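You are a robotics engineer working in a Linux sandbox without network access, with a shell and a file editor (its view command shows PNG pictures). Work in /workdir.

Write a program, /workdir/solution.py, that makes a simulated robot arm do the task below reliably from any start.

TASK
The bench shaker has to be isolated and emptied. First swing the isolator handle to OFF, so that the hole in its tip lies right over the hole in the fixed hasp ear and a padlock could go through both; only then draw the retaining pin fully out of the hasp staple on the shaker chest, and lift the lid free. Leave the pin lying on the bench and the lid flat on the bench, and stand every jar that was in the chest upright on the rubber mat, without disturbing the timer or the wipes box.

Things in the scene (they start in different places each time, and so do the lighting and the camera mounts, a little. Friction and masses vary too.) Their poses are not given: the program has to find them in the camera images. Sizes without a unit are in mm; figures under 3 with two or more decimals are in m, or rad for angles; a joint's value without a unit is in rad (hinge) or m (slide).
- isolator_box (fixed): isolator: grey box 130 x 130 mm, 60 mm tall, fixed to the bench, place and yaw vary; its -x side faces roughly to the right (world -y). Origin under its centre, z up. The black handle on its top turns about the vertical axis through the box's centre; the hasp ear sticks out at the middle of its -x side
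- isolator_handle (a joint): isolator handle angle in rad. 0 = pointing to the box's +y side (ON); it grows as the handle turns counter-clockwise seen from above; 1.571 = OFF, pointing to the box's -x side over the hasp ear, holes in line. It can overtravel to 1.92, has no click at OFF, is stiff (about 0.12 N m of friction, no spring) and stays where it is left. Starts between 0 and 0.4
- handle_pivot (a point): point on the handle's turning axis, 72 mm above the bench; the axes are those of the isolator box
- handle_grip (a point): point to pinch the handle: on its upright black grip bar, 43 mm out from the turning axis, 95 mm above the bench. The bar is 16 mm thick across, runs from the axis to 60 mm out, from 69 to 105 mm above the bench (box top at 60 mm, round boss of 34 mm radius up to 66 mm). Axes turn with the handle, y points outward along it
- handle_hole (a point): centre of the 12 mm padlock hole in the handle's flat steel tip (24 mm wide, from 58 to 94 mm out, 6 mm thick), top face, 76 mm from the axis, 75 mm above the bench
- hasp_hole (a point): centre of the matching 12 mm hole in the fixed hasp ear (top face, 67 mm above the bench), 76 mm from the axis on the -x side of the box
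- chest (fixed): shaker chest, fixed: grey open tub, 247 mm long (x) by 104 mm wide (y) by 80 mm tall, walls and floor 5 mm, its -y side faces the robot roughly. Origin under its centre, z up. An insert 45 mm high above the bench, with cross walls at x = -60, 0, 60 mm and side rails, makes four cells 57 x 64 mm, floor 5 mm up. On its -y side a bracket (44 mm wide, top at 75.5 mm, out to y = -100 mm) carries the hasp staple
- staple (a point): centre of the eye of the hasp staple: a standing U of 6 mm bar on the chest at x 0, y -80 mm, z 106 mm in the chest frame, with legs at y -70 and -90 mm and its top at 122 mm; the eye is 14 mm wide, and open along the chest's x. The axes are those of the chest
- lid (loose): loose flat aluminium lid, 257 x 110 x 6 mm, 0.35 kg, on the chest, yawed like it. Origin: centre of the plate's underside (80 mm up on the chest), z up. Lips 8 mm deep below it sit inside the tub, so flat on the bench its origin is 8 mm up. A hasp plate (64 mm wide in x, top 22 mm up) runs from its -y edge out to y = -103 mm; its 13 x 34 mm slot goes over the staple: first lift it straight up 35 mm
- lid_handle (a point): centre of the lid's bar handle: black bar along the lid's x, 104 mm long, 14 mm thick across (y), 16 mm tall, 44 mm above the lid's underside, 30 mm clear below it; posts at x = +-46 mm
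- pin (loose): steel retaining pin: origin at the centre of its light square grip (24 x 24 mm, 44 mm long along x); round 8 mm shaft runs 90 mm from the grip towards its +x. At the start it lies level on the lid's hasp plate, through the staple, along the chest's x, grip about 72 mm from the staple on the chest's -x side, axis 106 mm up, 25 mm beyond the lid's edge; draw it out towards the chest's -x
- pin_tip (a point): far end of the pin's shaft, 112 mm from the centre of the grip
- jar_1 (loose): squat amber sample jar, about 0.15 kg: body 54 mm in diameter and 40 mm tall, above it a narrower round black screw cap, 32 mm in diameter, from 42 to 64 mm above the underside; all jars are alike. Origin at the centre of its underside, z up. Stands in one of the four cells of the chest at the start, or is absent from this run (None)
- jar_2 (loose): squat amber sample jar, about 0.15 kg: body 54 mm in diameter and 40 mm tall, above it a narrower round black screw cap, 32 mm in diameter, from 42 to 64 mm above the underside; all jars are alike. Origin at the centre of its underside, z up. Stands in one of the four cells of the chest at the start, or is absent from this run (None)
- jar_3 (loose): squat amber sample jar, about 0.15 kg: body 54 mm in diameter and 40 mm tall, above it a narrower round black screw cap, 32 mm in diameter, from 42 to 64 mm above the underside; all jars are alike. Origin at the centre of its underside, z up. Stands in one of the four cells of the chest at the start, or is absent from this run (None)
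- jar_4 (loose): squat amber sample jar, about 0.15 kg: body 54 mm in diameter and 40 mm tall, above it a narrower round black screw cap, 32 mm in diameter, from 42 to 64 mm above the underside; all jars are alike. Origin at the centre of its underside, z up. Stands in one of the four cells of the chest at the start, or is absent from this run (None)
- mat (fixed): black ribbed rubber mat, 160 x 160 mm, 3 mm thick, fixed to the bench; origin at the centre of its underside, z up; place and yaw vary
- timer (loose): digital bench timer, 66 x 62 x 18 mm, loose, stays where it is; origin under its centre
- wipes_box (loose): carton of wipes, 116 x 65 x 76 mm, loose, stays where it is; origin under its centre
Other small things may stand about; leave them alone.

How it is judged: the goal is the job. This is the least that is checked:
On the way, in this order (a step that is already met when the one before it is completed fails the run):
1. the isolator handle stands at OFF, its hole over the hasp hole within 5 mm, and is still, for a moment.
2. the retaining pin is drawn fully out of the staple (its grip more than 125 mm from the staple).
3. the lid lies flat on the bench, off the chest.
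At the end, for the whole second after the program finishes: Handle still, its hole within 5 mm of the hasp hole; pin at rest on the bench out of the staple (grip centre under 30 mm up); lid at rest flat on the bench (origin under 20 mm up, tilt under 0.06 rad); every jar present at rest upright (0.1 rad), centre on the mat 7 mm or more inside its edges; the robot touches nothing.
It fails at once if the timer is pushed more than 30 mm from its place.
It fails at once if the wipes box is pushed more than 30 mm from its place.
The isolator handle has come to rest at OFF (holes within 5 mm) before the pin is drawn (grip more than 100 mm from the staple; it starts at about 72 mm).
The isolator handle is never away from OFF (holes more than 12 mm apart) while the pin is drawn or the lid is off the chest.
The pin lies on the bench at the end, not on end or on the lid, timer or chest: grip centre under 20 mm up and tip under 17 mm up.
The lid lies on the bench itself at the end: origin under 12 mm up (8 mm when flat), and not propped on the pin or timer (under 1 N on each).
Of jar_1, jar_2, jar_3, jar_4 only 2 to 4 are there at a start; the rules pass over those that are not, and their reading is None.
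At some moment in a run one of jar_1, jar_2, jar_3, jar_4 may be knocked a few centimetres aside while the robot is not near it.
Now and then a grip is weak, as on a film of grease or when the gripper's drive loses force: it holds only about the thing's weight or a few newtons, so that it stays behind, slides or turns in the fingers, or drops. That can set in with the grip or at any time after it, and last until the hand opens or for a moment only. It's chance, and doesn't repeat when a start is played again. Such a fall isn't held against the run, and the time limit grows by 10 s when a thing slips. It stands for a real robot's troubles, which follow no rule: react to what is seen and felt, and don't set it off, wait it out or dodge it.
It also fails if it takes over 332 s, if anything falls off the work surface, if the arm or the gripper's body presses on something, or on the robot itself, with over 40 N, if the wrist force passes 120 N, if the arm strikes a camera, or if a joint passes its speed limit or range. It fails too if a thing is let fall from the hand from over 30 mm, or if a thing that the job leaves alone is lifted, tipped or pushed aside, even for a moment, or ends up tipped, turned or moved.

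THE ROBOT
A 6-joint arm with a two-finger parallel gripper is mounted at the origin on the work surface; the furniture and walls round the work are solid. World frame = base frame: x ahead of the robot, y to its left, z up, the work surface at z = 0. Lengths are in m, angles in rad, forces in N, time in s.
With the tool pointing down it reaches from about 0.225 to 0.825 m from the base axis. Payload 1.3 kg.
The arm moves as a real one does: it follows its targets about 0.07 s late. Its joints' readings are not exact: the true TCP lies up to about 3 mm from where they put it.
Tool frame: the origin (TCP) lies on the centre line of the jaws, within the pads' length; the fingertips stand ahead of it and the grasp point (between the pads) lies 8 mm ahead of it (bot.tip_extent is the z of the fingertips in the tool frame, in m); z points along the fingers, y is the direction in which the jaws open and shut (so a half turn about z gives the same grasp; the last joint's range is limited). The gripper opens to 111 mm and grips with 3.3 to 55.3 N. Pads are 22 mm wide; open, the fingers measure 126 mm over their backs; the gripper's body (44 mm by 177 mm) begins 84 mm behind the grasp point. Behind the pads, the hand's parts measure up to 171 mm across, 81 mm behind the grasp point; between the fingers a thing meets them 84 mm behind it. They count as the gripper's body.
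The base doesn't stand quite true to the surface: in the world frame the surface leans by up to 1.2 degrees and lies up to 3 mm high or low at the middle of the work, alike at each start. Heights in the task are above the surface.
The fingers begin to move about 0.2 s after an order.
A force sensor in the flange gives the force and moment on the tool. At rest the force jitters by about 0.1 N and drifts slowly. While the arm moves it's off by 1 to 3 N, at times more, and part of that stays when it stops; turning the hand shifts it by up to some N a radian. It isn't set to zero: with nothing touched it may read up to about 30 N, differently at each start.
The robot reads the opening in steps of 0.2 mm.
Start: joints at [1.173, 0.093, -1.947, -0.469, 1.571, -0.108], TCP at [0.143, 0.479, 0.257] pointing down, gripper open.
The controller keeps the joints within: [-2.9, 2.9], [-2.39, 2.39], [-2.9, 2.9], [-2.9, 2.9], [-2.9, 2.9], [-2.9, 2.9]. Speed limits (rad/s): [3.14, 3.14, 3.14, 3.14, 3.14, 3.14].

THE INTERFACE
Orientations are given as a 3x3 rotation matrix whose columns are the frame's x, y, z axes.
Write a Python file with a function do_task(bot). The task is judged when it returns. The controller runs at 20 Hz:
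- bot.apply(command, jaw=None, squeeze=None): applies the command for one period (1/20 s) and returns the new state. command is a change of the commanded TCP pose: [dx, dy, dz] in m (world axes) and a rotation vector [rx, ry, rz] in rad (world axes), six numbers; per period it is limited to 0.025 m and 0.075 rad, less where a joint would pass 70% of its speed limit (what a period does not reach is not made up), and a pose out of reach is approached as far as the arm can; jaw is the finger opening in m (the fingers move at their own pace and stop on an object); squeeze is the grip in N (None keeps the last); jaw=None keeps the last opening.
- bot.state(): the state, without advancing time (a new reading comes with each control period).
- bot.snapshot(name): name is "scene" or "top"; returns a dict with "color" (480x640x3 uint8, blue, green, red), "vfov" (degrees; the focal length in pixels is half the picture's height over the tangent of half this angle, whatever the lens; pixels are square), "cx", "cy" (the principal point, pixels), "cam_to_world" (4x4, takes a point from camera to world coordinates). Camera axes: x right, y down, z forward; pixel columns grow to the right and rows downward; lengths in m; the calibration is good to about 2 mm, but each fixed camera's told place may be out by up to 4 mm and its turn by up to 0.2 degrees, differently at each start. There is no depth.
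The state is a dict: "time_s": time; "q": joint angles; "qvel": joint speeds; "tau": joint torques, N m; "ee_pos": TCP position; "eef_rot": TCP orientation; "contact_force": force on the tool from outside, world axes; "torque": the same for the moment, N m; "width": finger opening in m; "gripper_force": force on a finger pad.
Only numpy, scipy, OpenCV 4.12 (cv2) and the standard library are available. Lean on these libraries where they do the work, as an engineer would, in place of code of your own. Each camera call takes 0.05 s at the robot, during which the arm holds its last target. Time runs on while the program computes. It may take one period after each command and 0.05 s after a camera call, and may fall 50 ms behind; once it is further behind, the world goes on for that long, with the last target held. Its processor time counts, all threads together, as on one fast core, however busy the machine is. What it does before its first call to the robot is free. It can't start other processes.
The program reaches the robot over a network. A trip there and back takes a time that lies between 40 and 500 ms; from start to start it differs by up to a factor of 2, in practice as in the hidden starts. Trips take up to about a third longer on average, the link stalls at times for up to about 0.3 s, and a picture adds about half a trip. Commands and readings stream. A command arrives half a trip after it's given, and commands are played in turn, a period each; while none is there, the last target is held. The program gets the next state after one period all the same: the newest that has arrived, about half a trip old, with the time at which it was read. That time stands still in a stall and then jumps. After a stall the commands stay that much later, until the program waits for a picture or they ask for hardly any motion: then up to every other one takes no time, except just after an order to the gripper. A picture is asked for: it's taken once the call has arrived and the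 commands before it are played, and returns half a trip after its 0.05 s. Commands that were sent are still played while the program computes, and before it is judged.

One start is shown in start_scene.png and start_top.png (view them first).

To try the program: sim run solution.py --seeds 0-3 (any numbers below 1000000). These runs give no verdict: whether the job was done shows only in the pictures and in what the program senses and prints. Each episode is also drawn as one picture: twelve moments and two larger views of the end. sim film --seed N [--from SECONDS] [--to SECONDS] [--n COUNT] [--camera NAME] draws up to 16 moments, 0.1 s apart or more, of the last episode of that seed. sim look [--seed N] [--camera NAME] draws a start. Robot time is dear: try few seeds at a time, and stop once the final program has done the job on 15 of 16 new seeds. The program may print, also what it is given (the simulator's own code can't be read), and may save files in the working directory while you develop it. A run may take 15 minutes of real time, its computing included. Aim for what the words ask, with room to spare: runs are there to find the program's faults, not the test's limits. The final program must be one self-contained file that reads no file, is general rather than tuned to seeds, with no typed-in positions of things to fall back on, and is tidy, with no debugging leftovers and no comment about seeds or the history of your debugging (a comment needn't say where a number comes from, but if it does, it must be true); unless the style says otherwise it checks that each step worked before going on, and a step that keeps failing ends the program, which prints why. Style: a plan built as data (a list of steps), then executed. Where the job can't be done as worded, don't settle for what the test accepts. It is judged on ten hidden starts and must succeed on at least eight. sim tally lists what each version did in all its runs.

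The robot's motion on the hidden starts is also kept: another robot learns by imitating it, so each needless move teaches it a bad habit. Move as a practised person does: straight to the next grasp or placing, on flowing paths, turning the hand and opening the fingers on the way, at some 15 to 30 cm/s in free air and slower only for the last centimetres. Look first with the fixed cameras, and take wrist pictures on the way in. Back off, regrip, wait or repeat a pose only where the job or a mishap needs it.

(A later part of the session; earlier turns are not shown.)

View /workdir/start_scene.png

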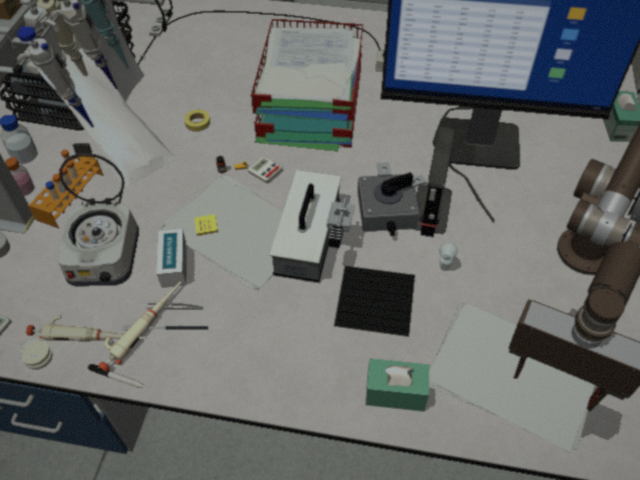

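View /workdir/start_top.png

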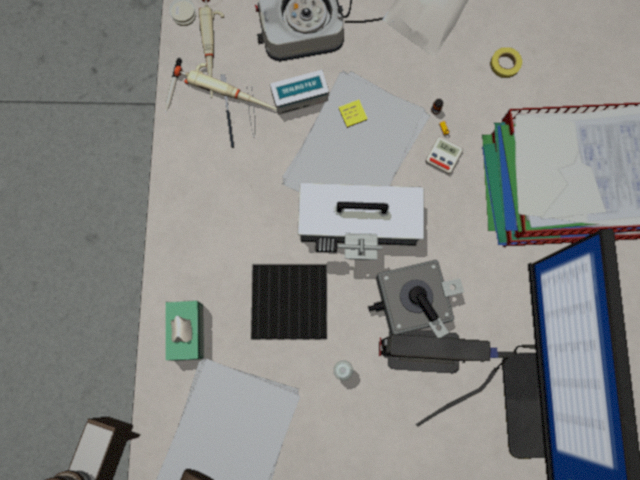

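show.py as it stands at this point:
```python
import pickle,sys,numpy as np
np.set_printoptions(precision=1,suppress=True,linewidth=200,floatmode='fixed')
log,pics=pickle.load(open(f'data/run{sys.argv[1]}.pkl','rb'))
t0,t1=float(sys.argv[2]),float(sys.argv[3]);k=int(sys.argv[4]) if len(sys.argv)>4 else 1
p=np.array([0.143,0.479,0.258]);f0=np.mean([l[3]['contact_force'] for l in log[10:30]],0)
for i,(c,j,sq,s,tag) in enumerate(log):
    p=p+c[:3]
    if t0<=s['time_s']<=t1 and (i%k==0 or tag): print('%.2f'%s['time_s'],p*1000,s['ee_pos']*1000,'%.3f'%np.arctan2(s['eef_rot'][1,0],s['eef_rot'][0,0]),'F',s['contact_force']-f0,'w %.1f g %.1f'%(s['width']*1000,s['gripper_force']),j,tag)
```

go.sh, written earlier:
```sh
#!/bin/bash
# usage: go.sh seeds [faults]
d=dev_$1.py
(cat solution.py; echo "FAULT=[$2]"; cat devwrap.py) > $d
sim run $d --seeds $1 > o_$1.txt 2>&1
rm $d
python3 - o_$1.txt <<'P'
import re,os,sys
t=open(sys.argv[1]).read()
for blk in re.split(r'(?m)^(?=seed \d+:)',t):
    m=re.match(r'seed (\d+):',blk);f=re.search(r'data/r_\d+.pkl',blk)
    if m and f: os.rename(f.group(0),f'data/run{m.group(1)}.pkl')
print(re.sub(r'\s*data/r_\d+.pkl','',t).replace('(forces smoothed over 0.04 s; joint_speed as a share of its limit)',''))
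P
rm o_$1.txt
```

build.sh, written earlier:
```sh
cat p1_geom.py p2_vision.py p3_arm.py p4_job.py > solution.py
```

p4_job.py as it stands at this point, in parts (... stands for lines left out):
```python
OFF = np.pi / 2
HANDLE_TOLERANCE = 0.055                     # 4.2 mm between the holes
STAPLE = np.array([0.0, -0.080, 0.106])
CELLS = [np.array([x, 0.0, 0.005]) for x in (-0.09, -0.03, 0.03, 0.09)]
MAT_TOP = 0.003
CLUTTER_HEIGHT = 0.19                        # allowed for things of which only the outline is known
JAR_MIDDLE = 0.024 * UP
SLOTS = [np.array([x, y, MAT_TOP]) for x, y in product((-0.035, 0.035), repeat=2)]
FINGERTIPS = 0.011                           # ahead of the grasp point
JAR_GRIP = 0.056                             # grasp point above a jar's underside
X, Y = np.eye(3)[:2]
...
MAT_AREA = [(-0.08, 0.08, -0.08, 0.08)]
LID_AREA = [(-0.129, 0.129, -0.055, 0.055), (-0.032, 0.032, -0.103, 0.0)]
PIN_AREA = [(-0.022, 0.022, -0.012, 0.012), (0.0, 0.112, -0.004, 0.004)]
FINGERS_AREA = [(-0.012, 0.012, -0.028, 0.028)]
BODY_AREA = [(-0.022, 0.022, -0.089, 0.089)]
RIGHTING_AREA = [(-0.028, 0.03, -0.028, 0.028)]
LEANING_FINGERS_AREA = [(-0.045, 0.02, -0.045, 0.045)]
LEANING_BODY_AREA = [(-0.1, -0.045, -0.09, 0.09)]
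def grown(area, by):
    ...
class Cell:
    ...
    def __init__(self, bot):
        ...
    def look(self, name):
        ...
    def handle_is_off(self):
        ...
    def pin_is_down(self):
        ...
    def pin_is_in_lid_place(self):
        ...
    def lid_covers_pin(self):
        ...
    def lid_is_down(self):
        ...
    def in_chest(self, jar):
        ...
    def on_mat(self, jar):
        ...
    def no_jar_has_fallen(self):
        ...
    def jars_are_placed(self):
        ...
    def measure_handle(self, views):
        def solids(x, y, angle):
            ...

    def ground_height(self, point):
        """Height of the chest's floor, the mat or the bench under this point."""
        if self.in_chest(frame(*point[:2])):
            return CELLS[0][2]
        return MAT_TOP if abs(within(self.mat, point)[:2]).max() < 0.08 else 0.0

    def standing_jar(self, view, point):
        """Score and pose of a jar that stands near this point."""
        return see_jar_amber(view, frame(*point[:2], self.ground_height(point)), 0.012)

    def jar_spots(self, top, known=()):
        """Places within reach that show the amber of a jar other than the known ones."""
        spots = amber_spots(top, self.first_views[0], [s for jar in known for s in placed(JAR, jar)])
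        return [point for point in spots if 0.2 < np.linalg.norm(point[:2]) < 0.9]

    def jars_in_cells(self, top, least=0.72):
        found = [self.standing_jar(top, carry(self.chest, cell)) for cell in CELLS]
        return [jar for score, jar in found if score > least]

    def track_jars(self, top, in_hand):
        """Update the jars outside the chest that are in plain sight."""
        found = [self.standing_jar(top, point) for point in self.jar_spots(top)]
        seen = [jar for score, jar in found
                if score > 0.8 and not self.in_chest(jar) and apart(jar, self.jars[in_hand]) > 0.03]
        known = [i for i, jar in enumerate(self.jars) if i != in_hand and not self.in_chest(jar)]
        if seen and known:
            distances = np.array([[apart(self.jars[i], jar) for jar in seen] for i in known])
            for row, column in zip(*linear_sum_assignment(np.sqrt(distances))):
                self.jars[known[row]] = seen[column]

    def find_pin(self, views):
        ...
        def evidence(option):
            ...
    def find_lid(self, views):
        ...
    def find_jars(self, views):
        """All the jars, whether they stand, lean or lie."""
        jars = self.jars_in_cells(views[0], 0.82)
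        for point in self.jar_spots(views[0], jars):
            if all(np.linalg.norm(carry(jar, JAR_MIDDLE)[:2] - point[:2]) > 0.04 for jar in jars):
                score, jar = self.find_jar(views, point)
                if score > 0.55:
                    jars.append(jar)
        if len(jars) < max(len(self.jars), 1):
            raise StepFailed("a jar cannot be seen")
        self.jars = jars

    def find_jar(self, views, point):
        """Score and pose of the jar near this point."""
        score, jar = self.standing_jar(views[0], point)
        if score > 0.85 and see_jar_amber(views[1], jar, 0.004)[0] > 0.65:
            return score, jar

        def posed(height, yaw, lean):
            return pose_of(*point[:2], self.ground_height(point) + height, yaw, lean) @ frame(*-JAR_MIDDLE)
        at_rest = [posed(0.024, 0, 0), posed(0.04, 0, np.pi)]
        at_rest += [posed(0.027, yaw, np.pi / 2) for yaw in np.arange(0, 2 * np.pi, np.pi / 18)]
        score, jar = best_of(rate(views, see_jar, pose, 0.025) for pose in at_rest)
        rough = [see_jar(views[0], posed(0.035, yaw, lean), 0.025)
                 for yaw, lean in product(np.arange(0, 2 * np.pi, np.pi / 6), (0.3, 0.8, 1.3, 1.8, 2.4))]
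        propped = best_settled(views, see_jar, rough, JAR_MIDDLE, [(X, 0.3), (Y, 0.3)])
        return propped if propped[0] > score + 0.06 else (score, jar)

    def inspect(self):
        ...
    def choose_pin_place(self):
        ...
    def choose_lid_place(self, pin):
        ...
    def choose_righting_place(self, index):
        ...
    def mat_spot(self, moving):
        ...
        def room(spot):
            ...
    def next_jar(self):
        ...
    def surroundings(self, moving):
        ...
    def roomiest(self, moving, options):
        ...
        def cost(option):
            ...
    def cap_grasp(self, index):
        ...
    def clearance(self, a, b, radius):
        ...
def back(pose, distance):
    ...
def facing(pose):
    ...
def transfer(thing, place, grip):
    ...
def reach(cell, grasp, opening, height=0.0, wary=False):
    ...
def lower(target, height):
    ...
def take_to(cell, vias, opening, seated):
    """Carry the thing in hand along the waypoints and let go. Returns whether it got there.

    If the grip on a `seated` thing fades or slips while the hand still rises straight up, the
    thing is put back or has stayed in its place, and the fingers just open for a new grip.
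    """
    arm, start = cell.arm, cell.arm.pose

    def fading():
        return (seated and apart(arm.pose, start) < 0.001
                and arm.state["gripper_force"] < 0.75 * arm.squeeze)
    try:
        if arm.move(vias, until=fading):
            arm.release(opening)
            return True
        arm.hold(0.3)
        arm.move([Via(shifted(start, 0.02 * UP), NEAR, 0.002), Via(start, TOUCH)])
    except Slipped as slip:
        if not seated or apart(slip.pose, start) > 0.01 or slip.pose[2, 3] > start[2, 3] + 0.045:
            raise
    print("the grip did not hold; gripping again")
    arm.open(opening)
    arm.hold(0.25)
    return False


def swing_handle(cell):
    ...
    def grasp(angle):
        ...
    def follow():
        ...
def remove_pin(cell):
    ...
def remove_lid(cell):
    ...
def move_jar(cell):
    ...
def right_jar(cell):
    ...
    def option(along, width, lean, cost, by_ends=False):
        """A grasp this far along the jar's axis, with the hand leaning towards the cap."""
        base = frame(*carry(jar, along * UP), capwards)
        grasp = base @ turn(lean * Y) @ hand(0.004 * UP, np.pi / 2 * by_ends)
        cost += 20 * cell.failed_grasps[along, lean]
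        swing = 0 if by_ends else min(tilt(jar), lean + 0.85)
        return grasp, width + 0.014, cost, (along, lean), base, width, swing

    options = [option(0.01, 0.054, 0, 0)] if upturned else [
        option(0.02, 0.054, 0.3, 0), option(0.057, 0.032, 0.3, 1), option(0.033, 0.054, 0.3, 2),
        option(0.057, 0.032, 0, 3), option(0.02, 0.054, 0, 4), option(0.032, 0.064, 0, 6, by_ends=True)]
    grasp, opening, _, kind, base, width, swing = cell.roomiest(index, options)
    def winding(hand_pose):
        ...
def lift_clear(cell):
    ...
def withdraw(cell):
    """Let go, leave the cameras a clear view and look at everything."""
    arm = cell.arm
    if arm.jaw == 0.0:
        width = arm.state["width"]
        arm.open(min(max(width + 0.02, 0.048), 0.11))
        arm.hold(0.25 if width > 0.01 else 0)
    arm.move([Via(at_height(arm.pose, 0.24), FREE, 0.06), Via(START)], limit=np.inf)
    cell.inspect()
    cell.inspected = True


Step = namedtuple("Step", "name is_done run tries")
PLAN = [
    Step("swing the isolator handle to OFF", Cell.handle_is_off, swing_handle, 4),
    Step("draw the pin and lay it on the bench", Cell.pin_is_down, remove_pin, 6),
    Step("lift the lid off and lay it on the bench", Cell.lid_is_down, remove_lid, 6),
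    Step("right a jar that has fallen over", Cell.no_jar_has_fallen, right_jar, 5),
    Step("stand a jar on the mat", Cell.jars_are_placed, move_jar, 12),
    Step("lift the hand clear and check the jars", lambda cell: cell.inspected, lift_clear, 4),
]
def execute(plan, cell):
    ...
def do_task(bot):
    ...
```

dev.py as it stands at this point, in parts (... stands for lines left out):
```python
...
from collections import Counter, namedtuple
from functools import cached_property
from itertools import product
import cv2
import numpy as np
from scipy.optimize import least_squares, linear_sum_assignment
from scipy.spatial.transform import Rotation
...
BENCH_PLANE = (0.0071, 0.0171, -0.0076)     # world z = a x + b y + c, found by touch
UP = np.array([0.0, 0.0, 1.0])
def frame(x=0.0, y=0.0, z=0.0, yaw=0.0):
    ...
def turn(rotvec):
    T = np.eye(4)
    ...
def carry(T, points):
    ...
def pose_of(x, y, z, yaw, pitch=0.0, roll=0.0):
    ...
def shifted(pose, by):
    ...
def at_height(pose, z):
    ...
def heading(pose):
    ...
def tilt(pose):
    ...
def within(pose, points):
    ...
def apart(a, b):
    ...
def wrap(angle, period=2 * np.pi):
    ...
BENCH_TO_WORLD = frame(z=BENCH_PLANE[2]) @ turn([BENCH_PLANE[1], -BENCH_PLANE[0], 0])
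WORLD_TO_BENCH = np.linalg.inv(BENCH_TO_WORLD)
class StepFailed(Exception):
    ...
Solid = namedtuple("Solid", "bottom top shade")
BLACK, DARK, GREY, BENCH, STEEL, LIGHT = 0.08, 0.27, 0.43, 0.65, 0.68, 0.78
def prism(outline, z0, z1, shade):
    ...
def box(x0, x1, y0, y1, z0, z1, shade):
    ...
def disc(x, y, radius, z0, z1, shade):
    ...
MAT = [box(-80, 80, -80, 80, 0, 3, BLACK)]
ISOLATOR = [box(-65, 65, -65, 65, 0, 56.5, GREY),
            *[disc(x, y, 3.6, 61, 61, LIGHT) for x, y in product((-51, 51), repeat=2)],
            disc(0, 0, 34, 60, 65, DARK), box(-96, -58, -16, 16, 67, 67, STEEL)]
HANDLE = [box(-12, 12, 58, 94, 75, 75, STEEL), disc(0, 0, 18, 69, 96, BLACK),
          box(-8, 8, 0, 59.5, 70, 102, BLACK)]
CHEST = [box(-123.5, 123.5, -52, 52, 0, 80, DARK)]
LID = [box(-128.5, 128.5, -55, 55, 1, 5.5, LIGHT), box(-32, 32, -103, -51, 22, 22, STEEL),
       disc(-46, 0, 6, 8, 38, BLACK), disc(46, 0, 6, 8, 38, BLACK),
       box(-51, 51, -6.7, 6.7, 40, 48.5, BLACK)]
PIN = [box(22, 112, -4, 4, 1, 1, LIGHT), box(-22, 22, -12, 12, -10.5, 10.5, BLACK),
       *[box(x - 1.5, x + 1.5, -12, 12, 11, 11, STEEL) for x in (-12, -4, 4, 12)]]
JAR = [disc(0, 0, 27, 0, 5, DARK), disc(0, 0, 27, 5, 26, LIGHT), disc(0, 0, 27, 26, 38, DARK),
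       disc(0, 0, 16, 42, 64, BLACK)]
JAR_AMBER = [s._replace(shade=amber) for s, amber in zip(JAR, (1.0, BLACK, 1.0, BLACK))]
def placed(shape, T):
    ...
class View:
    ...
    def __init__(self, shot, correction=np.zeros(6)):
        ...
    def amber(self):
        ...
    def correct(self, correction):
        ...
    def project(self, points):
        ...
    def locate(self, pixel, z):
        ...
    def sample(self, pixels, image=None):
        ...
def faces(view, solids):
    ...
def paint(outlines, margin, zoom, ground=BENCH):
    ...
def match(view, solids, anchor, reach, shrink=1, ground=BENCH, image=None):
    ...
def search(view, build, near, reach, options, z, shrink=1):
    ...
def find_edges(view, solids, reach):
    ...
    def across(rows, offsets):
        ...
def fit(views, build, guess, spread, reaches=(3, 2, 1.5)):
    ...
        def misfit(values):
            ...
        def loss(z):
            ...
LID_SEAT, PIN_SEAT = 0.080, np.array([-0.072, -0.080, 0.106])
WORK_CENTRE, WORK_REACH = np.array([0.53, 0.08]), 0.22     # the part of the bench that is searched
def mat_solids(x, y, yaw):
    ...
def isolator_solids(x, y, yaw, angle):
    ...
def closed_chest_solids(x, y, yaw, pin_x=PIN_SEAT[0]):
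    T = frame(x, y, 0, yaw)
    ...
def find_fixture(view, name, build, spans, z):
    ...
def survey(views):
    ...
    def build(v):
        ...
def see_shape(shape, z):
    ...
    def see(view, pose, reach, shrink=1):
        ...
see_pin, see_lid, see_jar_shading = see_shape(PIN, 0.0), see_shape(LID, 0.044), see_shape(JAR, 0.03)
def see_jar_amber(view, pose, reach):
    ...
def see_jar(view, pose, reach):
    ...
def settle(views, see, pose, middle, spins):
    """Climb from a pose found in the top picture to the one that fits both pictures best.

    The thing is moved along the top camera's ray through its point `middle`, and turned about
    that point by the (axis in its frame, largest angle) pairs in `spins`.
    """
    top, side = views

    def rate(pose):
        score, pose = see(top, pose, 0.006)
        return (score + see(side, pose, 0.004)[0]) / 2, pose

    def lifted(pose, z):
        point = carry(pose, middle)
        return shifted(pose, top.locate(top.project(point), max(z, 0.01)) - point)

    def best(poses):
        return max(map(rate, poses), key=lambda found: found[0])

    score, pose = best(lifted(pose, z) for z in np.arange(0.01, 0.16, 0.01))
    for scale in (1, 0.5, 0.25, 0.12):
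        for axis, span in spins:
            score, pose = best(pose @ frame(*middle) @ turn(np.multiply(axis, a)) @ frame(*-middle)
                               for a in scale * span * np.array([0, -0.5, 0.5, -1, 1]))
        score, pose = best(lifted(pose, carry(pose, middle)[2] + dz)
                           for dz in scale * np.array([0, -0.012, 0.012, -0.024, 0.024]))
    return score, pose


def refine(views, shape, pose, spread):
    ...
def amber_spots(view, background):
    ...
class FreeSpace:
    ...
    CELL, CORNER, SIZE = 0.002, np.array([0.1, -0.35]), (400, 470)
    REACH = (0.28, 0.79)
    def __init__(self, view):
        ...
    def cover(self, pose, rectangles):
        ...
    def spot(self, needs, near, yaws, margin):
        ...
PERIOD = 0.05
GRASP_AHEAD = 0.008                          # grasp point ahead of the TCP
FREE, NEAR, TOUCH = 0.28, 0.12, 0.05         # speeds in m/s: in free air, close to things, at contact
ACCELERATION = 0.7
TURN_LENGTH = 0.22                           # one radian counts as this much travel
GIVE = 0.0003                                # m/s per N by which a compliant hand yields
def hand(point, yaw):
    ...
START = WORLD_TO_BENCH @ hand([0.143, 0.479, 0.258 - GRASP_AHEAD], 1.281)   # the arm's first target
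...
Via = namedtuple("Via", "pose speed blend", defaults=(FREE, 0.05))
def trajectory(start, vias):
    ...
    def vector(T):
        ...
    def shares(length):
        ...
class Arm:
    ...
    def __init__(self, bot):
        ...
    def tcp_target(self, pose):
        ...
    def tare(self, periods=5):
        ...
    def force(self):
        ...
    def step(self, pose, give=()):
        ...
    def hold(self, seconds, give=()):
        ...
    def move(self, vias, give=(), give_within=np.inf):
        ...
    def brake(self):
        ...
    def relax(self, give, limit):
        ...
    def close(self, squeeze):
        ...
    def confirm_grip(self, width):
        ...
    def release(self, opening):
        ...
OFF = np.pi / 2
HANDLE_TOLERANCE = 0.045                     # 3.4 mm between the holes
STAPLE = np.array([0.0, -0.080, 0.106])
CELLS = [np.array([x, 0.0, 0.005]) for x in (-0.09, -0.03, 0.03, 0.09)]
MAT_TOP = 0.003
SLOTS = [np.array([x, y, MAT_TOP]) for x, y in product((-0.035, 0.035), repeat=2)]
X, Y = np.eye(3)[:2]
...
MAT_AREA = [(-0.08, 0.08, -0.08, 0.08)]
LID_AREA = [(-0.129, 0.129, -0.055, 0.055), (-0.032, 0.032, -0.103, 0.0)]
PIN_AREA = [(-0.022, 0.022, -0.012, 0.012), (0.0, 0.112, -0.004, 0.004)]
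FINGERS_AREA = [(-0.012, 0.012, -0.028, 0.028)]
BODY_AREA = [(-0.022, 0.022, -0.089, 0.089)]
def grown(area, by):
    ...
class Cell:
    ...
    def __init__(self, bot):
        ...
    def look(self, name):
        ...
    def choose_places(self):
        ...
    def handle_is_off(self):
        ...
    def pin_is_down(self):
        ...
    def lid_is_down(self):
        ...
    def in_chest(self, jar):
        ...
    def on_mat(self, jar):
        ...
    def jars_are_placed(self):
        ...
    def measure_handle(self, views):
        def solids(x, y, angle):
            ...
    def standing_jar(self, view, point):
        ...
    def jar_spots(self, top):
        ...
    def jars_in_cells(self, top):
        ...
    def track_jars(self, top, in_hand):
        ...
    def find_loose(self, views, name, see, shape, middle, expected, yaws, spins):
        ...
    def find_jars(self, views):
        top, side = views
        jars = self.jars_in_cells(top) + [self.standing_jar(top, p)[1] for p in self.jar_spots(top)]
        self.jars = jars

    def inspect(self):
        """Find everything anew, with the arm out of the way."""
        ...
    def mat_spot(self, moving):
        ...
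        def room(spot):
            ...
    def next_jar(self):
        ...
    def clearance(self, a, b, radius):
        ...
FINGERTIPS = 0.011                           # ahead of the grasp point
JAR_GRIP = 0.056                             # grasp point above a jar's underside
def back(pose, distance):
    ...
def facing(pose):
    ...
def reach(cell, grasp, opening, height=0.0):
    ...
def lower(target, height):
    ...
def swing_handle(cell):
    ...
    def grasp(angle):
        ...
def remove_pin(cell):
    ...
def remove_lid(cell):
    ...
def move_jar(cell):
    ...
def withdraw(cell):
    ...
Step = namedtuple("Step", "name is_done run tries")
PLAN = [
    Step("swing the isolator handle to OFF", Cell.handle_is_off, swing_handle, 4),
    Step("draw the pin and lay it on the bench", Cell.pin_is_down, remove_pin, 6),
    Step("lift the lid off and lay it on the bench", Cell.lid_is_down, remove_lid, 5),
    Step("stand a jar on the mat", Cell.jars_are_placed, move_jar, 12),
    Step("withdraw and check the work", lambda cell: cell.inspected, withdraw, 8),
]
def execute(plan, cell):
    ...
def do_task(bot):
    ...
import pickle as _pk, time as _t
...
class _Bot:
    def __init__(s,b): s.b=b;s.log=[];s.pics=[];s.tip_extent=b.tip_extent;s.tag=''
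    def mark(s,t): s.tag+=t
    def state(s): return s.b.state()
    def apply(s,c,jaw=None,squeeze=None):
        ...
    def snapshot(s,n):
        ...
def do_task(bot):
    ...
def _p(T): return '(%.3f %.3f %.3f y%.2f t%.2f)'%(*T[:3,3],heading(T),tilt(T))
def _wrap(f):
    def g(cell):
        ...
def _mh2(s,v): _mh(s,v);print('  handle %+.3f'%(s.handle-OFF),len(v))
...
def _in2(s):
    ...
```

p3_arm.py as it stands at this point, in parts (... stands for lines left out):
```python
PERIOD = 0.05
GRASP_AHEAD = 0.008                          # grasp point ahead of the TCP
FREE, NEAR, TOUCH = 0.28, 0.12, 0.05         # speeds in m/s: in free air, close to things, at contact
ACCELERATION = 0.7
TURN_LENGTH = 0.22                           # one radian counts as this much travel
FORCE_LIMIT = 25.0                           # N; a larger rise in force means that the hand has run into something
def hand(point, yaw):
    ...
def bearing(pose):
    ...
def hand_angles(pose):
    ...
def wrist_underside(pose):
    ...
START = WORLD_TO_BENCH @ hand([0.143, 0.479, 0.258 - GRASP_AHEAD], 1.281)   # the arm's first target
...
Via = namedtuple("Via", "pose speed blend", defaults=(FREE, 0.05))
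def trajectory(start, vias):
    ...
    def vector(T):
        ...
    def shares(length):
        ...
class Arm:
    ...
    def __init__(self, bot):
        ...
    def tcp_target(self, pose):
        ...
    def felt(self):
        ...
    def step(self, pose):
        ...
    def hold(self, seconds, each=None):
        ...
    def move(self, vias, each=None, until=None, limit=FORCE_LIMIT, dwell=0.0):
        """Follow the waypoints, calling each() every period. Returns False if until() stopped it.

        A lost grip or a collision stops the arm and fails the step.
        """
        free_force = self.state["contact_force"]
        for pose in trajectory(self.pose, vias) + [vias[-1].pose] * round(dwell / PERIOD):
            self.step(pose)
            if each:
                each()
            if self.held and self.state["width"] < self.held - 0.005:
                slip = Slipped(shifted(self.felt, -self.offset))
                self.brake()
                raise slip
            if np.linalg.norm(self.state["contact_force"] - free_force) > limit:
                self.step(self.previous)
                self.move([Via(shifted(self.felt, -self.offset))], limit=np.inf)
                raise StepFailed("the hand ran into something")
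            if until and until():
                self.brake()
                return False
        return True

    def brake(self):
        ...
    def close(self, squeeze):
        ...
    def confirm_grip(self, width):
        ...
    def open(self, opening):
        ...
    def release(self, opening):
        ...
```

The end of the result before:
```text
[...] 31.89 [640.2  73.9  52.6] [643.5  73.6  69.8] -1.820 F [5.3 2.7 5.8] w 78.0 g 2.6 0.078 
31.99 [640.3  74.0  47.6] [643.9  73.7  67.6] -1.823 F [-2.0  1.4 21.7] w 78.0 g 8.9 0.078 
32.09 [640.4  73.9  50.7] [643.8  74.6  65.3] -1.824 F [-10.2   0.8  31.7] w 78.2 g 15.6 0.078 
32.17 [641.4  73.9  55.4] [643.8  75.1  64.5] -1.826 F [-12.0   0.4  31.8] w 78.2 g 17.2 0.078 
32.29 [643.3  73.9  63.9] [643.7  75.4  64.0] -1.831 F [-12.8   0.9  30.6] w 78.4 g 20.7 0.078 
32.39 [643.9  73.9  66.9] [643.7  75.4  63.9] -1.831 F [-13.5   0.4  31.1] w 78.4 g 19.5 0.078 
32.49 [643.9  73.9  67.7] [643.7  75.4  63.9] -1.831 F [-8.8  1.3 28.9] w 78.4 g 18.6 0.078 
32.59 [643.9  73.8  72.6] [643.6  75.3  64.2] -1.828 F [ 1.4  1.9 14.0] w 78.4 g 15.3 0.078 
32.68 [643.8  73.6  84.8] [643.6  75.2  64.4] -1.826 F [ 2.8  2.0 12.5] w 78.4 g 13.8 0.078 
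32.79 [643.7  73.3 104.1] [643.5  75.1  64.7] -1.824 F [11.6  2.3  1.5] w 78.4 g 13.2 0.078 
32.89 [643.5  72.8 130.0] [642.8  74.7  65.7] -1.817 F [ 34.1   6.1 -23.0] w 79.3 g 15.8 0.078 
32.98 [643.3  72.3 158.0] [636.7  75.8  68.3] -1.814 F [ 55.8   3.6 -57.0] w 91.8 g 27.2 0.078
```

```bash
cd /workdir && python3 - <<'E'
s=open('p4_job.py').read()
s=s.replace('''        option(0.057, 0.032, 0, 3), option(0.02, 0.054, 0, 4), option(0.032, 0.064, 0, 6, by_ends=True)]
''','''        option(0.057, 0.032, 0, 3), option(0.02, 0.054, 0, 4)]
    if abs(tilt(jar) - np.pi / 2) < 0.35:
        options.append(option(0.032, 0.064, 0, 6, by_ends=True))
''')
s=s.replace('''    arm.move([Via(at_height(arm.pose, 0.24), FREE, 0.06), Via(START)], limit=np.inf)
''','''    out = back(arm.pose, np.clip(0.11 - arm.pose[2, 3], 0, 0.04))
    arm.move([Via(out, NEAR, 0.005), Via(at_height(out, 0.24), FREE, 0.06), Via(START)], limit=np.inf)
''')
open('p4_job.py','w').write(s)
E
sh build.sh; export OMP_NUM_THREADS=1; (./go.sh 12 "(4,0.05)" > a10.txt &  ./go.sh 13 "(3,0.1)" > a11.txt & ./go.sh 14 "(1,0.6)" > a6.txt & wait); cat a10.txt a11.txt a6.txt
```

```text
seed 12: ran (52.68 s, 0.53 s of it while the program computed)
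  peaks : {'wrist_N': 11.78, 'joint_speed': 0.41}
  printed:
      1.1-7.5 swing_handle off [-1.2  2.3]
      handle -0.008 1
      7.5-12.1 remove_pin off [-1.2  2.3]
      12.1-17.8 remove_lid off [-1.2  2.3]
      17.8-21.9 move_jar off [-1.2  2.3]
    stand a jar on the mat: it slipped out of the fingers
      handle -0.004 2
      t=24.9 pin (0.571 0.342 0.012 y-1.65 t0.00) d0.001 lid (0.697 0.367 0.008 y-2.06 t0.00) d0.001 jars [(182, -90, 5, 0.0), (182, -150, 5, 0.0), (176, -210, 5, 0.0), (173, -270, 5, 0.0)]
      24.9-31.6 move_jar off [-1.2  2.3]
      31.6-37.3 move_jar off [-1.2  2.3]
      37.3-43.5 move_jar off [-1.2  2.3]
      43.5-49.7 move_jar off [-1.2  2.3]
      49.7-51.0 lift_clear off [-1.2  2.3]
    done
seed 12 drawn, picture: /workdir/pics/film_42_12.png
1 run

seed 13: ran (57.66 s, 2.27 s of it while the program computed)
  peaks : {'wrist_N': 11.32, 'joint_speed': 0.41}
  printed:
      1.1-7.3 swing_handle off [-1.1  2.3]
      handle -0.005 1
      7.3-11.9 remove_pin off [-1.1  2.3]
      11.9-16.0 remove_lid off [-1.1  2.3]
    lift the lid off and lay it on the bench: it slipped out of the fingers
      handle -0.007 2
      t=18.9 pin (0.577 0.337 0.012 y-1.63 t0.00) d0.003 lid (0.639 0.057 0.080 y-1.62 t0.00) d0.311 jars []
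      18.9-26.3 remove_lid off [-1.1  2.3]
      26.3-31.8 move_jar off [-1.1  2.3]
      31.8-37.7 move_jar off [-1.1  2.3]
      37.7-43.6 move_jar off [-1.1  2.3]
      43.6-49.7 move_jar off [-1.1  2.3]
      49.7-50.9 lift_clear off [-1.1  2.3]
    lift the hand clear and check the jars: a jar is not where it was put
      handle -0.005 2
       jar 0.98 (0.492 0.163 0.003 y0.00 t0.00)
       jar 0.97 (0.489 0.237 0.003 y0.00 t0.00)
       jar 0.86 (0.432 0.194 0.000 y-2.62 t0.03)
    stopped: a jar cannot be seen
seed 13 drawn, picture: /workdir/pics/film_40_13.png
1 run

seed 14: ran (52.92 s, 0.53 s of it while the program computed)
  peaks : {'wrist_N': 13.57, 'joint_speed': 0.59}
  printed:
      1.0-7.2 swing_handle off [-6.3  1.3]
    swing the isolator handle to OFF: the bar turned in the fingers
      handle -0.137 2
      t=10.6 pin (0.559 0.107 0.106 y-1.48 t0.00) d0.235 lid (0.642 0.040 0.080 y-1.48 t0.01) d0.318 jars []
      10.6-16.1 swing_handle off [-4.1  1.4]
      handle -0.008 1
      16.1-20.7 remove_pin off [-4.1  1.4]
      20.7-26.6 remove_lid off [-4.1  1.4]
      26.6-32.1 move_jar off [-4.1  1.4]
      32.1-37.7 move_jar off [-4.1  1.4]
      37.7-43.7 move_jar off [-4.1  1.4]
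      43.7-50.1 move_jar off [-4.1  1.4]
      50.1-51.2 lift_clear off [-4.1  1.4]
    done
seed 14 drawn, picture: /workdir/pics/film_41_14.png
1 run
```

View /workdir/pics/film_40_13.png

```bash
cd /workdir && python3 show.py 12 20.3 22.3 1; python3 show.py 13 14.5 16.4 1; python3 -c "
import pickle
l,p=pickle.load(open('data/run13.pkl','rb'));print([(i,n,round(l[min(k,len(l)-1)][3]['time_s'],1)) for i,(n,k,r) in enumerate(p)])"; cat pics.py
```

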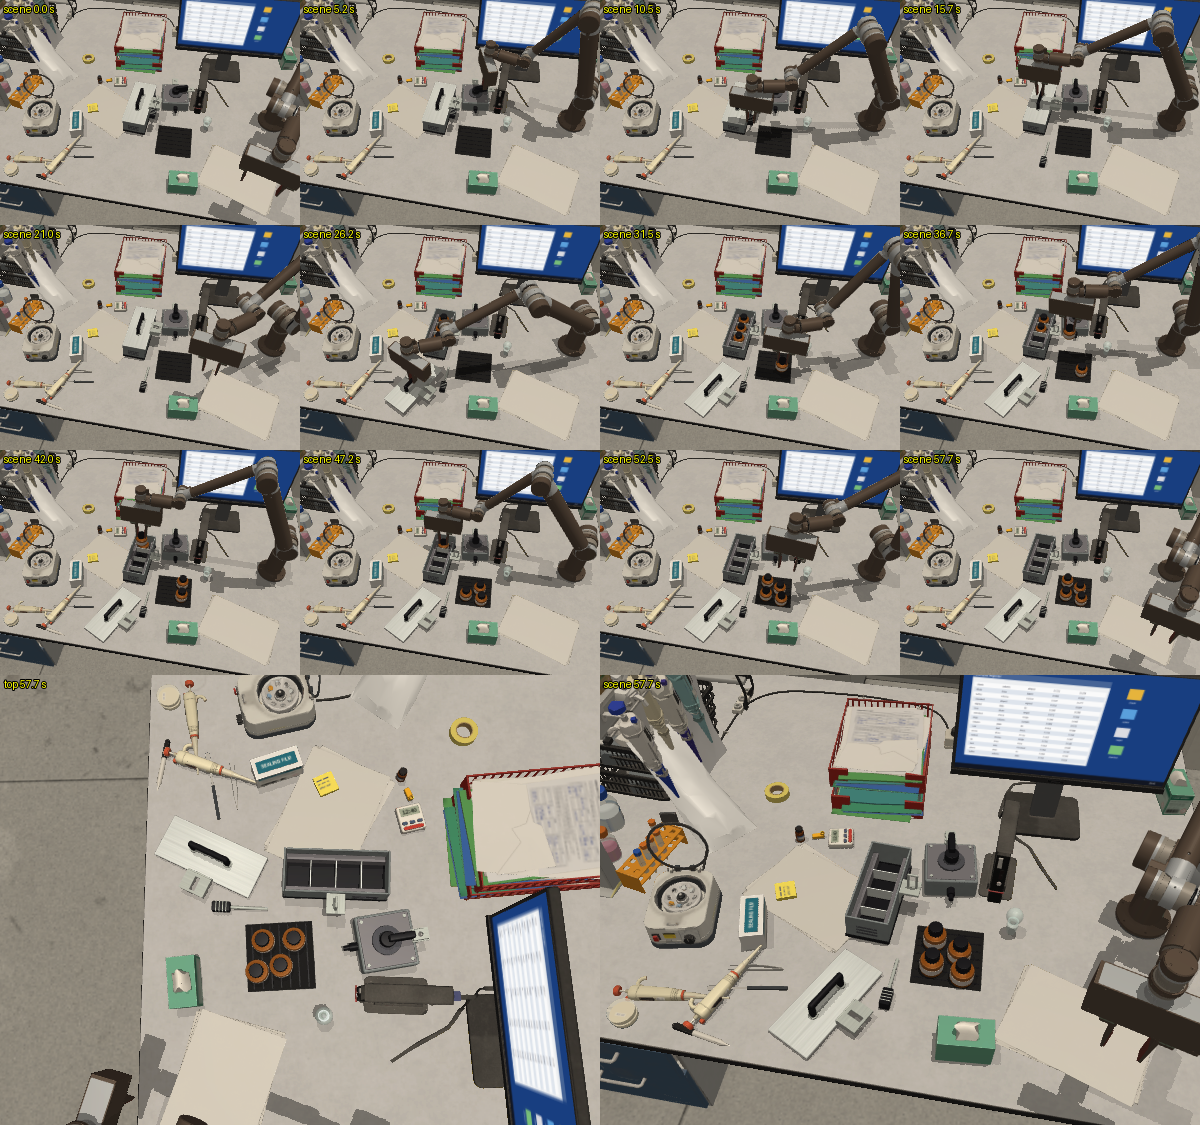

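```text
20.52 [634.3 158.1  68.6] [634.6 160.1  69.8] 1.495 F [0.5 0.3 0.6] w 52.2 g 0.0 0.0 [top]
20.57 [634.3 158.1  68.6] [634.4 159.8  69.3] 1.495 F [0.2 0.5 0.2] w 46.4 g 0.0 0.0 
20.62 [634.3 158.1  68.6] [634.2 159.4  68.9] 1.494 F [-0.1 -0.4 -0.2] w 39.3 g 0.0 0.0 
20.66 [634.3 158.1  68.6] [634.2 159.2  68.7] 1.494 F [0.2 0.2 0.1] w 34.2 g 0.0 0.0 
20.71 [634.3 158.1  68.6] [634.2 159.2  68.6] 1.493 F [-0.2  0.2  0.0] w 31.6 g 15.0 0.0 
20.77 [634.3 158.1  69.3] [634.2 159.2  68.6] 1.493 F [-0.6  0.0  0.7] w 31.6 g 15.0 0.0 
20.82 [634.3 158.1  70.8] [634.2 159.1  68.6] 1.493 F [-0.5 -0.3  0.7] w 31.6 g 15.0 0.037603 FAULT
20.87 [634.3 158.0  74.2] [634.2 159.1  68.6] 1.493 F [-0.8  0.1  0.8] w 31.6 g 15.0 0.037603 FAULT
20.92 [634.2 158.0  79.4] [634.2 159.1  68.6] 1.492 F [-0.8 -0.1  1.3] w 31.6 g 15.0 0.037603 FAULT
20.98 [634.2 157.9  85.3] [634.2 159.1  68.6] 1.492 F [-0.6 -0.3  1.0] w 31.6 g 15.0 0.0 
21.02 [634.1 157.7  91.3] [634.3 159.1  68.6] 1.492 F [-0.9 -0.1  1.0] w 31.6 g 15.0 0.0 
21.07 [634.1 157.6  97.3] [634.2 159.1  68.6] 1.492 F [0.5 0.1 1.1] w 31.6 g 15.0 0.0 
21.12 [634.1 157.5 103.5] [632.9 158.5  68.7] 1.496 F [0.7 0.9 1.1] w 31.6 g 15.0 0.0 
21.17 [634.0 157.4 110.9] [630.5 157.5  69.3] 1.495 F [ 0.4  0.1 -4.0] w 31.6 g 15.0 0.0 
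21.23 [633.9 157.3 120.0] [629.1 155.8  74.5] 1.493 F [-1.5 -1.7 -0.9] w 35.2 g 0.0 0.0 
21.27 [633.9 157.1 126.8] [630.3 156.2  80.8] 1.493 F [ 0.2 -0.7  1.1] w 36.7 g 0.0 0.0 
21.32 [633.9 157.1 131.4] [631.3 156.6  88.0] 1.493 F [-0.9 -0.5  0.4] w 37.2 g 0.0 0.0 
21.36 [633.8 157.0 133.7] [631.5 156.7  93.6] 1.493 F [-0.7  0.4  0.3] w 34.8 g 0.0 0.0 
21.42 [633.8 157.0 133.7] [631.7 156.7 102.2] 1.493 F [0.3 0.7 1.1] w 27.7 g 0.0 0.0 
21.47 [633.8 157.0 133.7] [631.7 156.8 110.6] 1.493 F [ 1.4 -0.6  0.1] w 20.4 g 0.0 0.0 
21.52 [633.8 157.0 133.7] [632.5 156.9 121.0] 1.493 F [-0.2 -0.4  0.2] w 11.2 g 0.0 0.0 
21.57 [633.8 157.0 133.7] [633.3 157.1 127.9] 1.493 F [-0.7 -1.7  0.6] w 4.3 g 0.0 0.0 
21.61 [633.8 157.0 133.7] [633.4 157.2 130.7] 1.493 F [-0.3 -1.7  0.6] w 2.2 g 0.0 0.0 
21.67 [633.8 157.0 133.7] [633.4 157.3 132.6] 1.493 F [ 0.1 -1.1  1.4] w 0.6 g 0.0 0.0 
21.72 [633.8 157.0 133.0] [632.8 157.2 131.9] 1.493 F [-0.4 -0.9  0.6] w 0.6 g 0.0 0.0 
21.77 [633.8 157.0 133.0] [632.6 156.8 131.4] 1.492 F [-0.4 -0.6 -0.6] w 0.6 g 0.0 0.0 
21.80 [633.8 157.0 133.0] [632.9 156.7 131.9] 1.492 F [-0.4 -0.7  0.3] w 0.6 g 0.0 0.0 
21.88 [633.8 157.0 133.0] [633.1 156.7 132.0] 1.492 F [ 0.2 -0.2  0.1] w 0.6 g 0.0 0.0 
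21.93 [633.8 157.0 133.0] [632.9 156.6 131.8] 1.492 F [ 0.2 -0.1 -0.2] w 0.6 g 0.0 0.048 
21.98 [633.8 157.0 133.7] [633.2 156.7 132.2] 1.492 F [0.0 0.2 0.8] w 0.6 g 0.0 0.048 
22.02 [633.8 157.0 135.2] [633.1 156.7 132.1] 1.492 F [ 0.4 -0.2  0.6] w 0.6 g 0.0 0.048 
22.06 [633.8 156.9 138.6] [632.9 156.7 131.9] 1.492 F [ 0.1  0.0 -0.2] w 0.6 g 0.0 0.048 
22.12 [633.8 156.8 143.9] [633.1 156.7 132.1] 1.492 F [ 0.3 -0.0  0.0] w 0.6 g 0.0 0.048 
22.15 [633.7 156.7 150.8] [633.2 156.7 132.2] 1.492 F [ 0.3 -0.3  0.6] w 0.6 g 0.0 0.048 
22.19 [633.7 156.6 159.6] [633.2 156.7 132.1] 1.492 F [-0.1 -0.3  0.1] w 0.6 g 0.0 0.048 
22.26 [633.6 156.4 170.1] [633.5 156.8 132.6] 1.492 F [ 0.4 -0.3 -0.3] w 0.6 g 0.0 0.048 
14.86 [639.6  60.0 130.0] [640.1  62.8 131.1] 1.517 F [-0.1 -0.4 -0.1] w 40.2 g 0.0 0.0 [top]
14.91 [639.6  60.0 130.0] [640.0  62.3 130.8] 1.516 F [-0.5 -0.3 -0.4] w 34.4 g 0.0 0.0 
14.96 [639.6  60.0 130.0] [639.7  61.8 130.3] 1.516 F [ 0.4 -0.1 -0.1] w 27.3 g 0.0 0.0 
15.02 [639.6  60.0 130.0] [639.5  61.4 129.9] 1.515 F [ 0.3 -0.5 -0.3] w 18.3 g 0.0 0.0 
15.06 [639.6  60.0 130.0] [639.6  61.1 129.9] 1.515 F [-0.9 -0.5  1.1] w 13.8 g 25.0 0.0 
15.12 [639.6  60.0 130.6] [639.6  61.1 129.9] 1.515 F [0.1 0.0 0.1] w 13.8 g 25.0 0.0 
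15.15 [639.6  60.0 132.2] [639.6  61.1 129.9] 1.515 F [-0.4  0.2  0.5] w 13.8 g 25.0 0.0 
15.20 [639.6  59.9 135.6] [639.6  61.1 129.9] 1.515 F [-0.4  0.4  0.2] w 13.8 g 25.0 0.019838 FAULT
15.25 [639.5  59.8 140.7] [639.6  61.1 129.9] 1.515 F [-0.5  0.8  0.8] w 13.8 g 25.0 0.019838 FAULT
15.31 [639.5  59.7 146.7] [639.6  61.0 129.9] 1.515 F [-0.5  0.5  1.0] w 13.8 g 25.0 0.019838 FAULT
15.37 [639.4  59.6 152.7] [639.6  61.0 129.9] 1.515 F [-0.3  0.6  0.6] w 13.8 g 25.0 0.0 
15.40 [639.4  59.5 158.7] [639.6  61.0 129.9] 1.515 F [0.4 0.9 0.4] w 13.8 g 25.0 0.0 
15.44 [639.4  59.4 164.8] [639.3  60.9 129.9] 1.515 F [1.5 0.8 1.7] w 13.8 g 25.0 0.0 
15.49 [639.3  59.4 171.9] [637.4  60.1 130.1] 1.515 F [ 1.1  0.2 -0.9] w 13.8 g 25.0 0.0 
15.57 [639.5  60.3 180.1] [636.1  58.8 135.1] 1.516 F [ 3.7 -0.7 -3.2] w 14.0 g 5.1 0.0 
15.62 [640.0  63.0 187.1] [635.2  58.0 140.6] 1.515 F [-1.2 -1.9 -1.7] w 16.8 g 0.0 0.0 
15.67 [640.8  67.6 192.0] [636.7  58.6 149.1] 1.514 F [ 0.5 -1.7 -0.1] w 18.9 g 0.0 0.0 
15.72 [642.1  74.2 195.1] [637.6  59.1 157.5] 1.515 F [ 1.4 -0.1 -0.3] w 19.4 g 0.0 0.0 
15.75 [643.8  82.9 196.4] [637.6  59.5 162.3] 1.515 F [ 1.1 -0.6 -1.0] w 18.5 g 0.0 0.0 
15.82 [645.8  93.4 196.6] [637.4  59.9 171.9] 1.512 F [-0.2 -1.0 -0.2] w 11.2 g 0.0 0.0 
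15.88 [648.1 105.5 196.8] [638.6  59.1 181.1] 1.505 F [-0.8 -0.6 -0.0] w 3.7 g 0.0 0.0 
15.92 [649.9 114.5 197.0] [640.0  60.6 186.8] 1.497 F [-0.3 -0.6 -0.2] w 1.5 g 0.0 0.0 
15.97 [651.1 120.6 197.1] [641.9  62.8 191.3] 1.483 F [-0.2 -0.5 -0.3] w 0.6 g 0.0 0.0 
16.02 [651.6 123.6 197.2] [643.3  67.2 193.7] 1.468 F [ 1.2 -0.8  0.6] w 0.4 g 0.0 0.0 
16.07 [651.6 123.6 197.2] [644.7  78.2 196.9] 1.460 F [ 0.7 -0.5  1.3] w 0.4 g 0.0 0.048 
16.12 [651.6 123.6 197.6] [646.5  93.8 200.1] 1.453 F [0.6 0.1 0.8] w 0.4 g 0.0 0.048 
16.17 [651.6 123.6 199.3] [648.0 103.4 200.6] 1.450 F [ 1.6 -2.1 -0.5] w 0.4 g 0.0 0.048 
16.22 [651.5 123.6 202.8] [648.6 114.9 200.4] 1.451 F [-0.6  1.9 -1.1] w 0.4 g 0.0 0.048 
16.25 [651.0 123.8 208.0] [649.5 118.6 200.3] 1.450 F [-0.6 -0.6 -1.0] w 0.4 g 0.0 0.048 
16.32 [649.7 124.6 214.8] [650.7 122.3 199.9] 1.450 F [ 0.2  0.2 -0.5] w 0.4 g 0.0 0.048 
16.36 [647.1 126.3 222.9] [650.8 122.7 199.4] 1.449 F [ 0.2 -0.5 -0.3] w 0.4 g 0.0 0.048 
[(0, 'top', 1.1), (1, 'scene', 1.1), (2, 'top', 9.6), (3, 'top', 14.9), (4, 'top', 19.7), (5, 'scene', 19.7), (6, 'top', 23.4), (7, 'top', 26.8), (8, 'top', 29.2), (9, 'top', 32.2), (10, 'top', 34.9), (11, 'top', 38.1), (12, 'top', 40.8), (13, 'top', 44.0), (14, 'top', 46.8), (15, 'top', 50.2), (16, 'scene', 51.5), (17, 'top', 53.7), (18, 'scene', 53.7)]
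import pickle,sys,numpy as np,cv2
log,pics=pickle.load(open(f'data/run{sys.argv[1]}.pkl','rb'))
idx=[int(a) for a in sys.argv[2].split(',')] if len(sys.argv)>2 else range(len(pics))
k=float(sys.argv[3]) if len(sys.argv)>3 else 2;per=int(sys.argv[4]) if len(sys.argv)>4 else 3
ims=[]
for i in idx:
    n,j,p=pics[i]
    im=cv2.resize(p['color'][150:390,170:480] if n=='top' else p['color'][140:380,200:510],None,fx=k,fy=k,interpolation=cv2.INTER_CUBIC)
    cv2.putText(im,'%d %s %.1f'%(i,n,log[min(j,len(log)-1)][3]['time_s']),(5,20),0,0.7,(0,0,255),2);ims.append(im)
while len(ims)%per: ims.append(ims[0]*0)
cv2.imwrite('a.png',np.vstack([np.hstack(ims[i:i+per]) for i in range(0,len(ims),per)]));print(len(pics))
```

```bash
cd /workdir && python3 pics.py 13 12,13,14,15,16,17 1.5 3
```

View /workdir/a.png

```text
19
```

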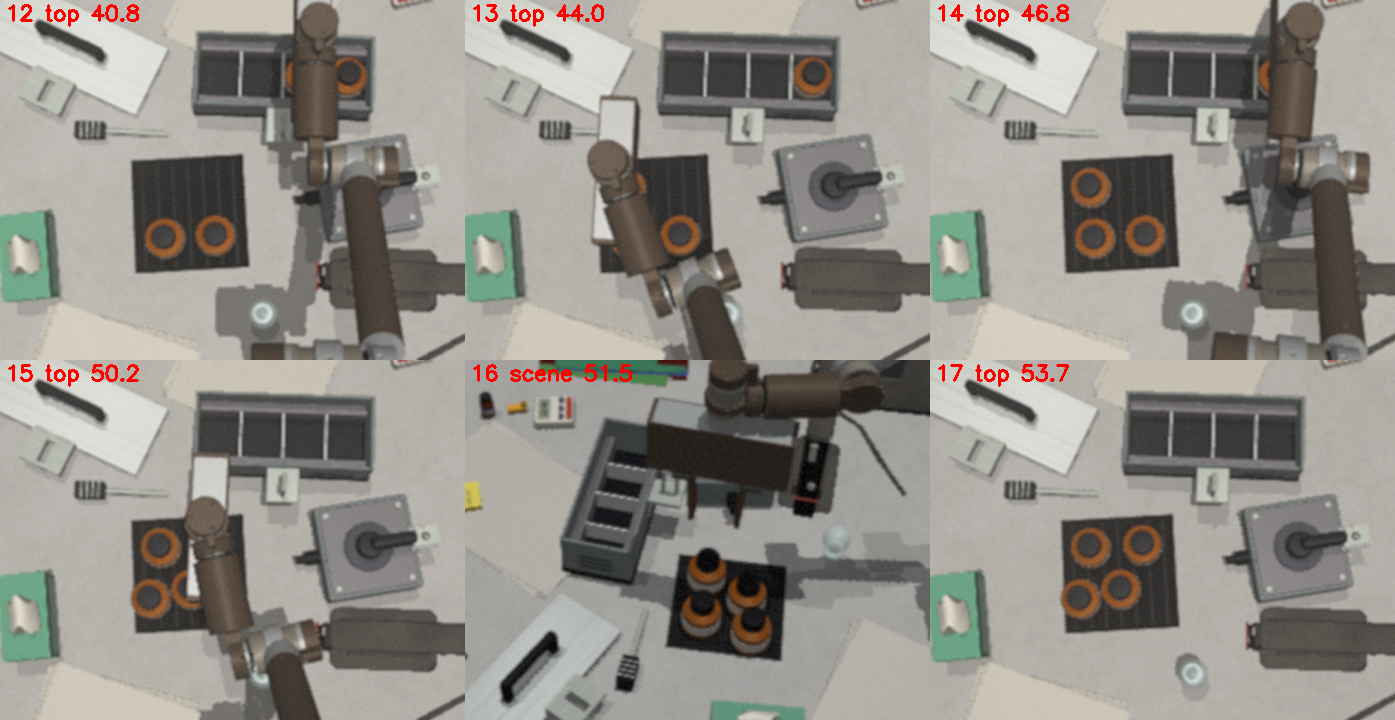

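```bash
cd /workdir && python3 - <<'E'
s=open('p4_job.py').read()
def rep(a,b):
    global s
    assert s.count(a)==1,a
    s=s.replace(a,b)
rep('''    def standing_jar(self, view, point):
        """Score and pose of a jar that stands near this point."""
        return see_jar_amber(view, frame(*point[:2], self.ground_height(point)), 0.012)

    def jar_spots(self, top, known=()):''','''    def standing_jar(self, view, point, reach=0.012):
        """Score and pose of a jar that stands near this point."""
        return see_jar_amber(view, frame(*point[:2], self.ground_height(point)), reach)

    def jar_spots(self, top, known):''')
rep('''    def track_jars(self, top, in_hand):
        """Update the jars outside the chest that are in plain sight."""
        found = [self.standing_jar(top, point) for point in self.jar_spots(top)]
        seen = [jar for score, jar in found
                if score > 0.8 and not self.in_chest(jar) and apart(jar, self.jars[in_hand]) > 0.03]
''','''    def jars_outside(self, top, least):
        """The jars that stand in plain sight outside the chest."""
        jars = []
        for _ in range(2):                   # jars that touch make one patch until one of them is known
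            for point in self.jar_spots(top, jars):
                score, jar = self.standing_jar(top, self.standing_jar(top, point, 0.03)[1][:3, 3], 0.003)
                if score > least and not self.in_chest(jar) and all(apart(jar, other) > 0.04 for other in jars):
                    jars.append(jar)
        return jars

    def track_jars(self, top, in_hand):
        """Update the jars outside the chest, which may have been knocked aside."""
        seen = [jar for jar in self.jars_outside(top, 0.8) if apart(jar, self.jars[in_hand]) > 0.03]
''')
rep('''        jars = self.jars_in_cells(views[0], 0.82)
        for point in self.jar_spots(views[0], jars):
            if all(np.linalg.norm(carry(jar, JAR_MIDDLE)[:2] - point[:2]) > 0.04 for jar in jars):
                score, jar = self.find_jar(views, point)
''','''        top, side = views
        jars = self.jars_in_cells(top, 0.82)
        jars += [jar for jar in self.jars_outside(top, 0.85) if see_jar_amber(side, jar, 0.004)[0] > 0.65]
        for point in self.jar_spots(top, jars):
            if all(np.linalg.norm(carry(jar, JAR_MIDDLE)[:2] - point[:2]) > 0.04 for jar in jars):
                score, jar = self.find_jar(views, point)
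''')
rep('''        """Score and pose of the jar near this point."""
        score, jar = self.standing_jar(views[0], point)
        if score > 0.85 and see_jar_amber(views[1], jar, 0.004)[0] > 0.65:
            return score, jar

''','''        """Score and pose of the jar near this point, in any attitude."""
''')
rep("slip.pose[2, 3] > start[2, 3] + 0.045","slip.pose[2, 3] > start[2, 3] + 0.035")
open('p4_job.py','w').write(s)
s=open('p3_arm.py').read()
rep('''        free_force = self.state["contact_force"]
''','''        free_force, last_held = self.state["contact_force"], self.pose
''')
rep('''            if self.held and self.state["width"] < self.held - 0.005:
                slip = Slipped(shifted(self.felt, -self.offset))
                self.brake()
                raise slip
''','''            if self.held and self.state["gripper_force"] > 0.5 and abs(self.state["width"] - self.held) < 0.002:
                last_held = shifted(self.felt, -self.offset)
            if self.held and self.state["width"] < self.held - 0.005:
                self.brake()
                raise Slipped(last_held)
''')
open('p3_arm.py','w').write(s)
E
sh build.sh; cat t9.py | head -40; ls data
```

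```text
from t6 import *
def _p(T): return '(%.3f %.3f %.3f y%.2f t%.2f)'%(*T[:3,3],heading(T),tilt(T))
c,log,pics=load('g7');vs=[View(pics[9+k][2],c.corrections[n]) for k,n in enumerate(('top','scene'))]
t=time.process_time();c.find_jars(vs);print(time.process_time()-t,[_p(np.linalg.inv(c.chest)@j) for j in c.jars])
for s,i in (('h9',8),('h10',6),('h10',8),('h10',10),('h7',6),('h7',8),('3',7),('4',9)):
    c,log,pics=load(s);vs=[View(pics[i+k][2],c.corrections[n]) for k,n in enumerate(('top','scene'))]
    t=time.process_time();print(s,i,[(round(r[0],2),_p(r[1])) for r in [c.find_jar(vs,p) for p in c.jar_spots(vs[0],c.jars_in_cells(vs[0],.82))]],round(time.process_time()-t,1))
class B:
    def __init__(s,d): s.d=d
    def snapshot(s,n): return s.d[n][0]
    def state(s): return s.d['state']
ims=[]
for s in range(16):
    c=Cell(B(pickle.load(open(f'data/s{s}.pkl','rb'))));c.lid=c.lid_place;c.handle=OFF;c.pin=c.pin_place;c.jars=[c.mat@frame(*x) for x in SLOTS]
    sp=c.space;v=c.first_views[0];im=v.sample(v.project(sp.points),v.color);im[c.surroundings(2)[1]]//=2;im[c.surroundings(2)[0]>0]=(0,200,0)
    try:
        t=time.process_time();P=c.choose_righting_place(2);print(s,_p(P),time.process_time()-t);im[sp.cover(P,LEANING_FINGERS_AREA+LEANING_BODY_AREA)]=(255,0,0);im[sp.cover(P,RIGHTING_AREA)]=(0,0,255)
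    except StepFailed as e: print(s,e)
    ims.append(im[::-1,::-1])
cv2.imwrite('a.png',np.vstack([np.hstack(ims[i*4:i*4+4]) for i in range(4)]))
probe.pkl
res.pkl
run0.pkl
run1.pkl
run10.pkl
run11.pkl
run12.pkl
run13.pkl
run14.pkl
run2.pkl
run3.pkl
run4.pkl
run5.pkl
run6.pkl
run7.pkl
run8.pkl
run9.pkl
runf5.pkl
runf6.pkl
runf7.pkl
rung6.pkl
rung7.pkl
rung8.pkl
runh10.pkl
runh7.pkl
runh9.pkl
runi10.pkl
runi11.pkl
runi9.pkl
s0.pkl
s1.pkl
s10.pkl
s11.pkl
s12.pkl
s13.pkl
s14.pkl
s15.pkl
s2.pkl
s3.pkl
s4.pkl
s5.pkl
s6.pkl
s7.pkl
s8.pkl
s9.pkl
```

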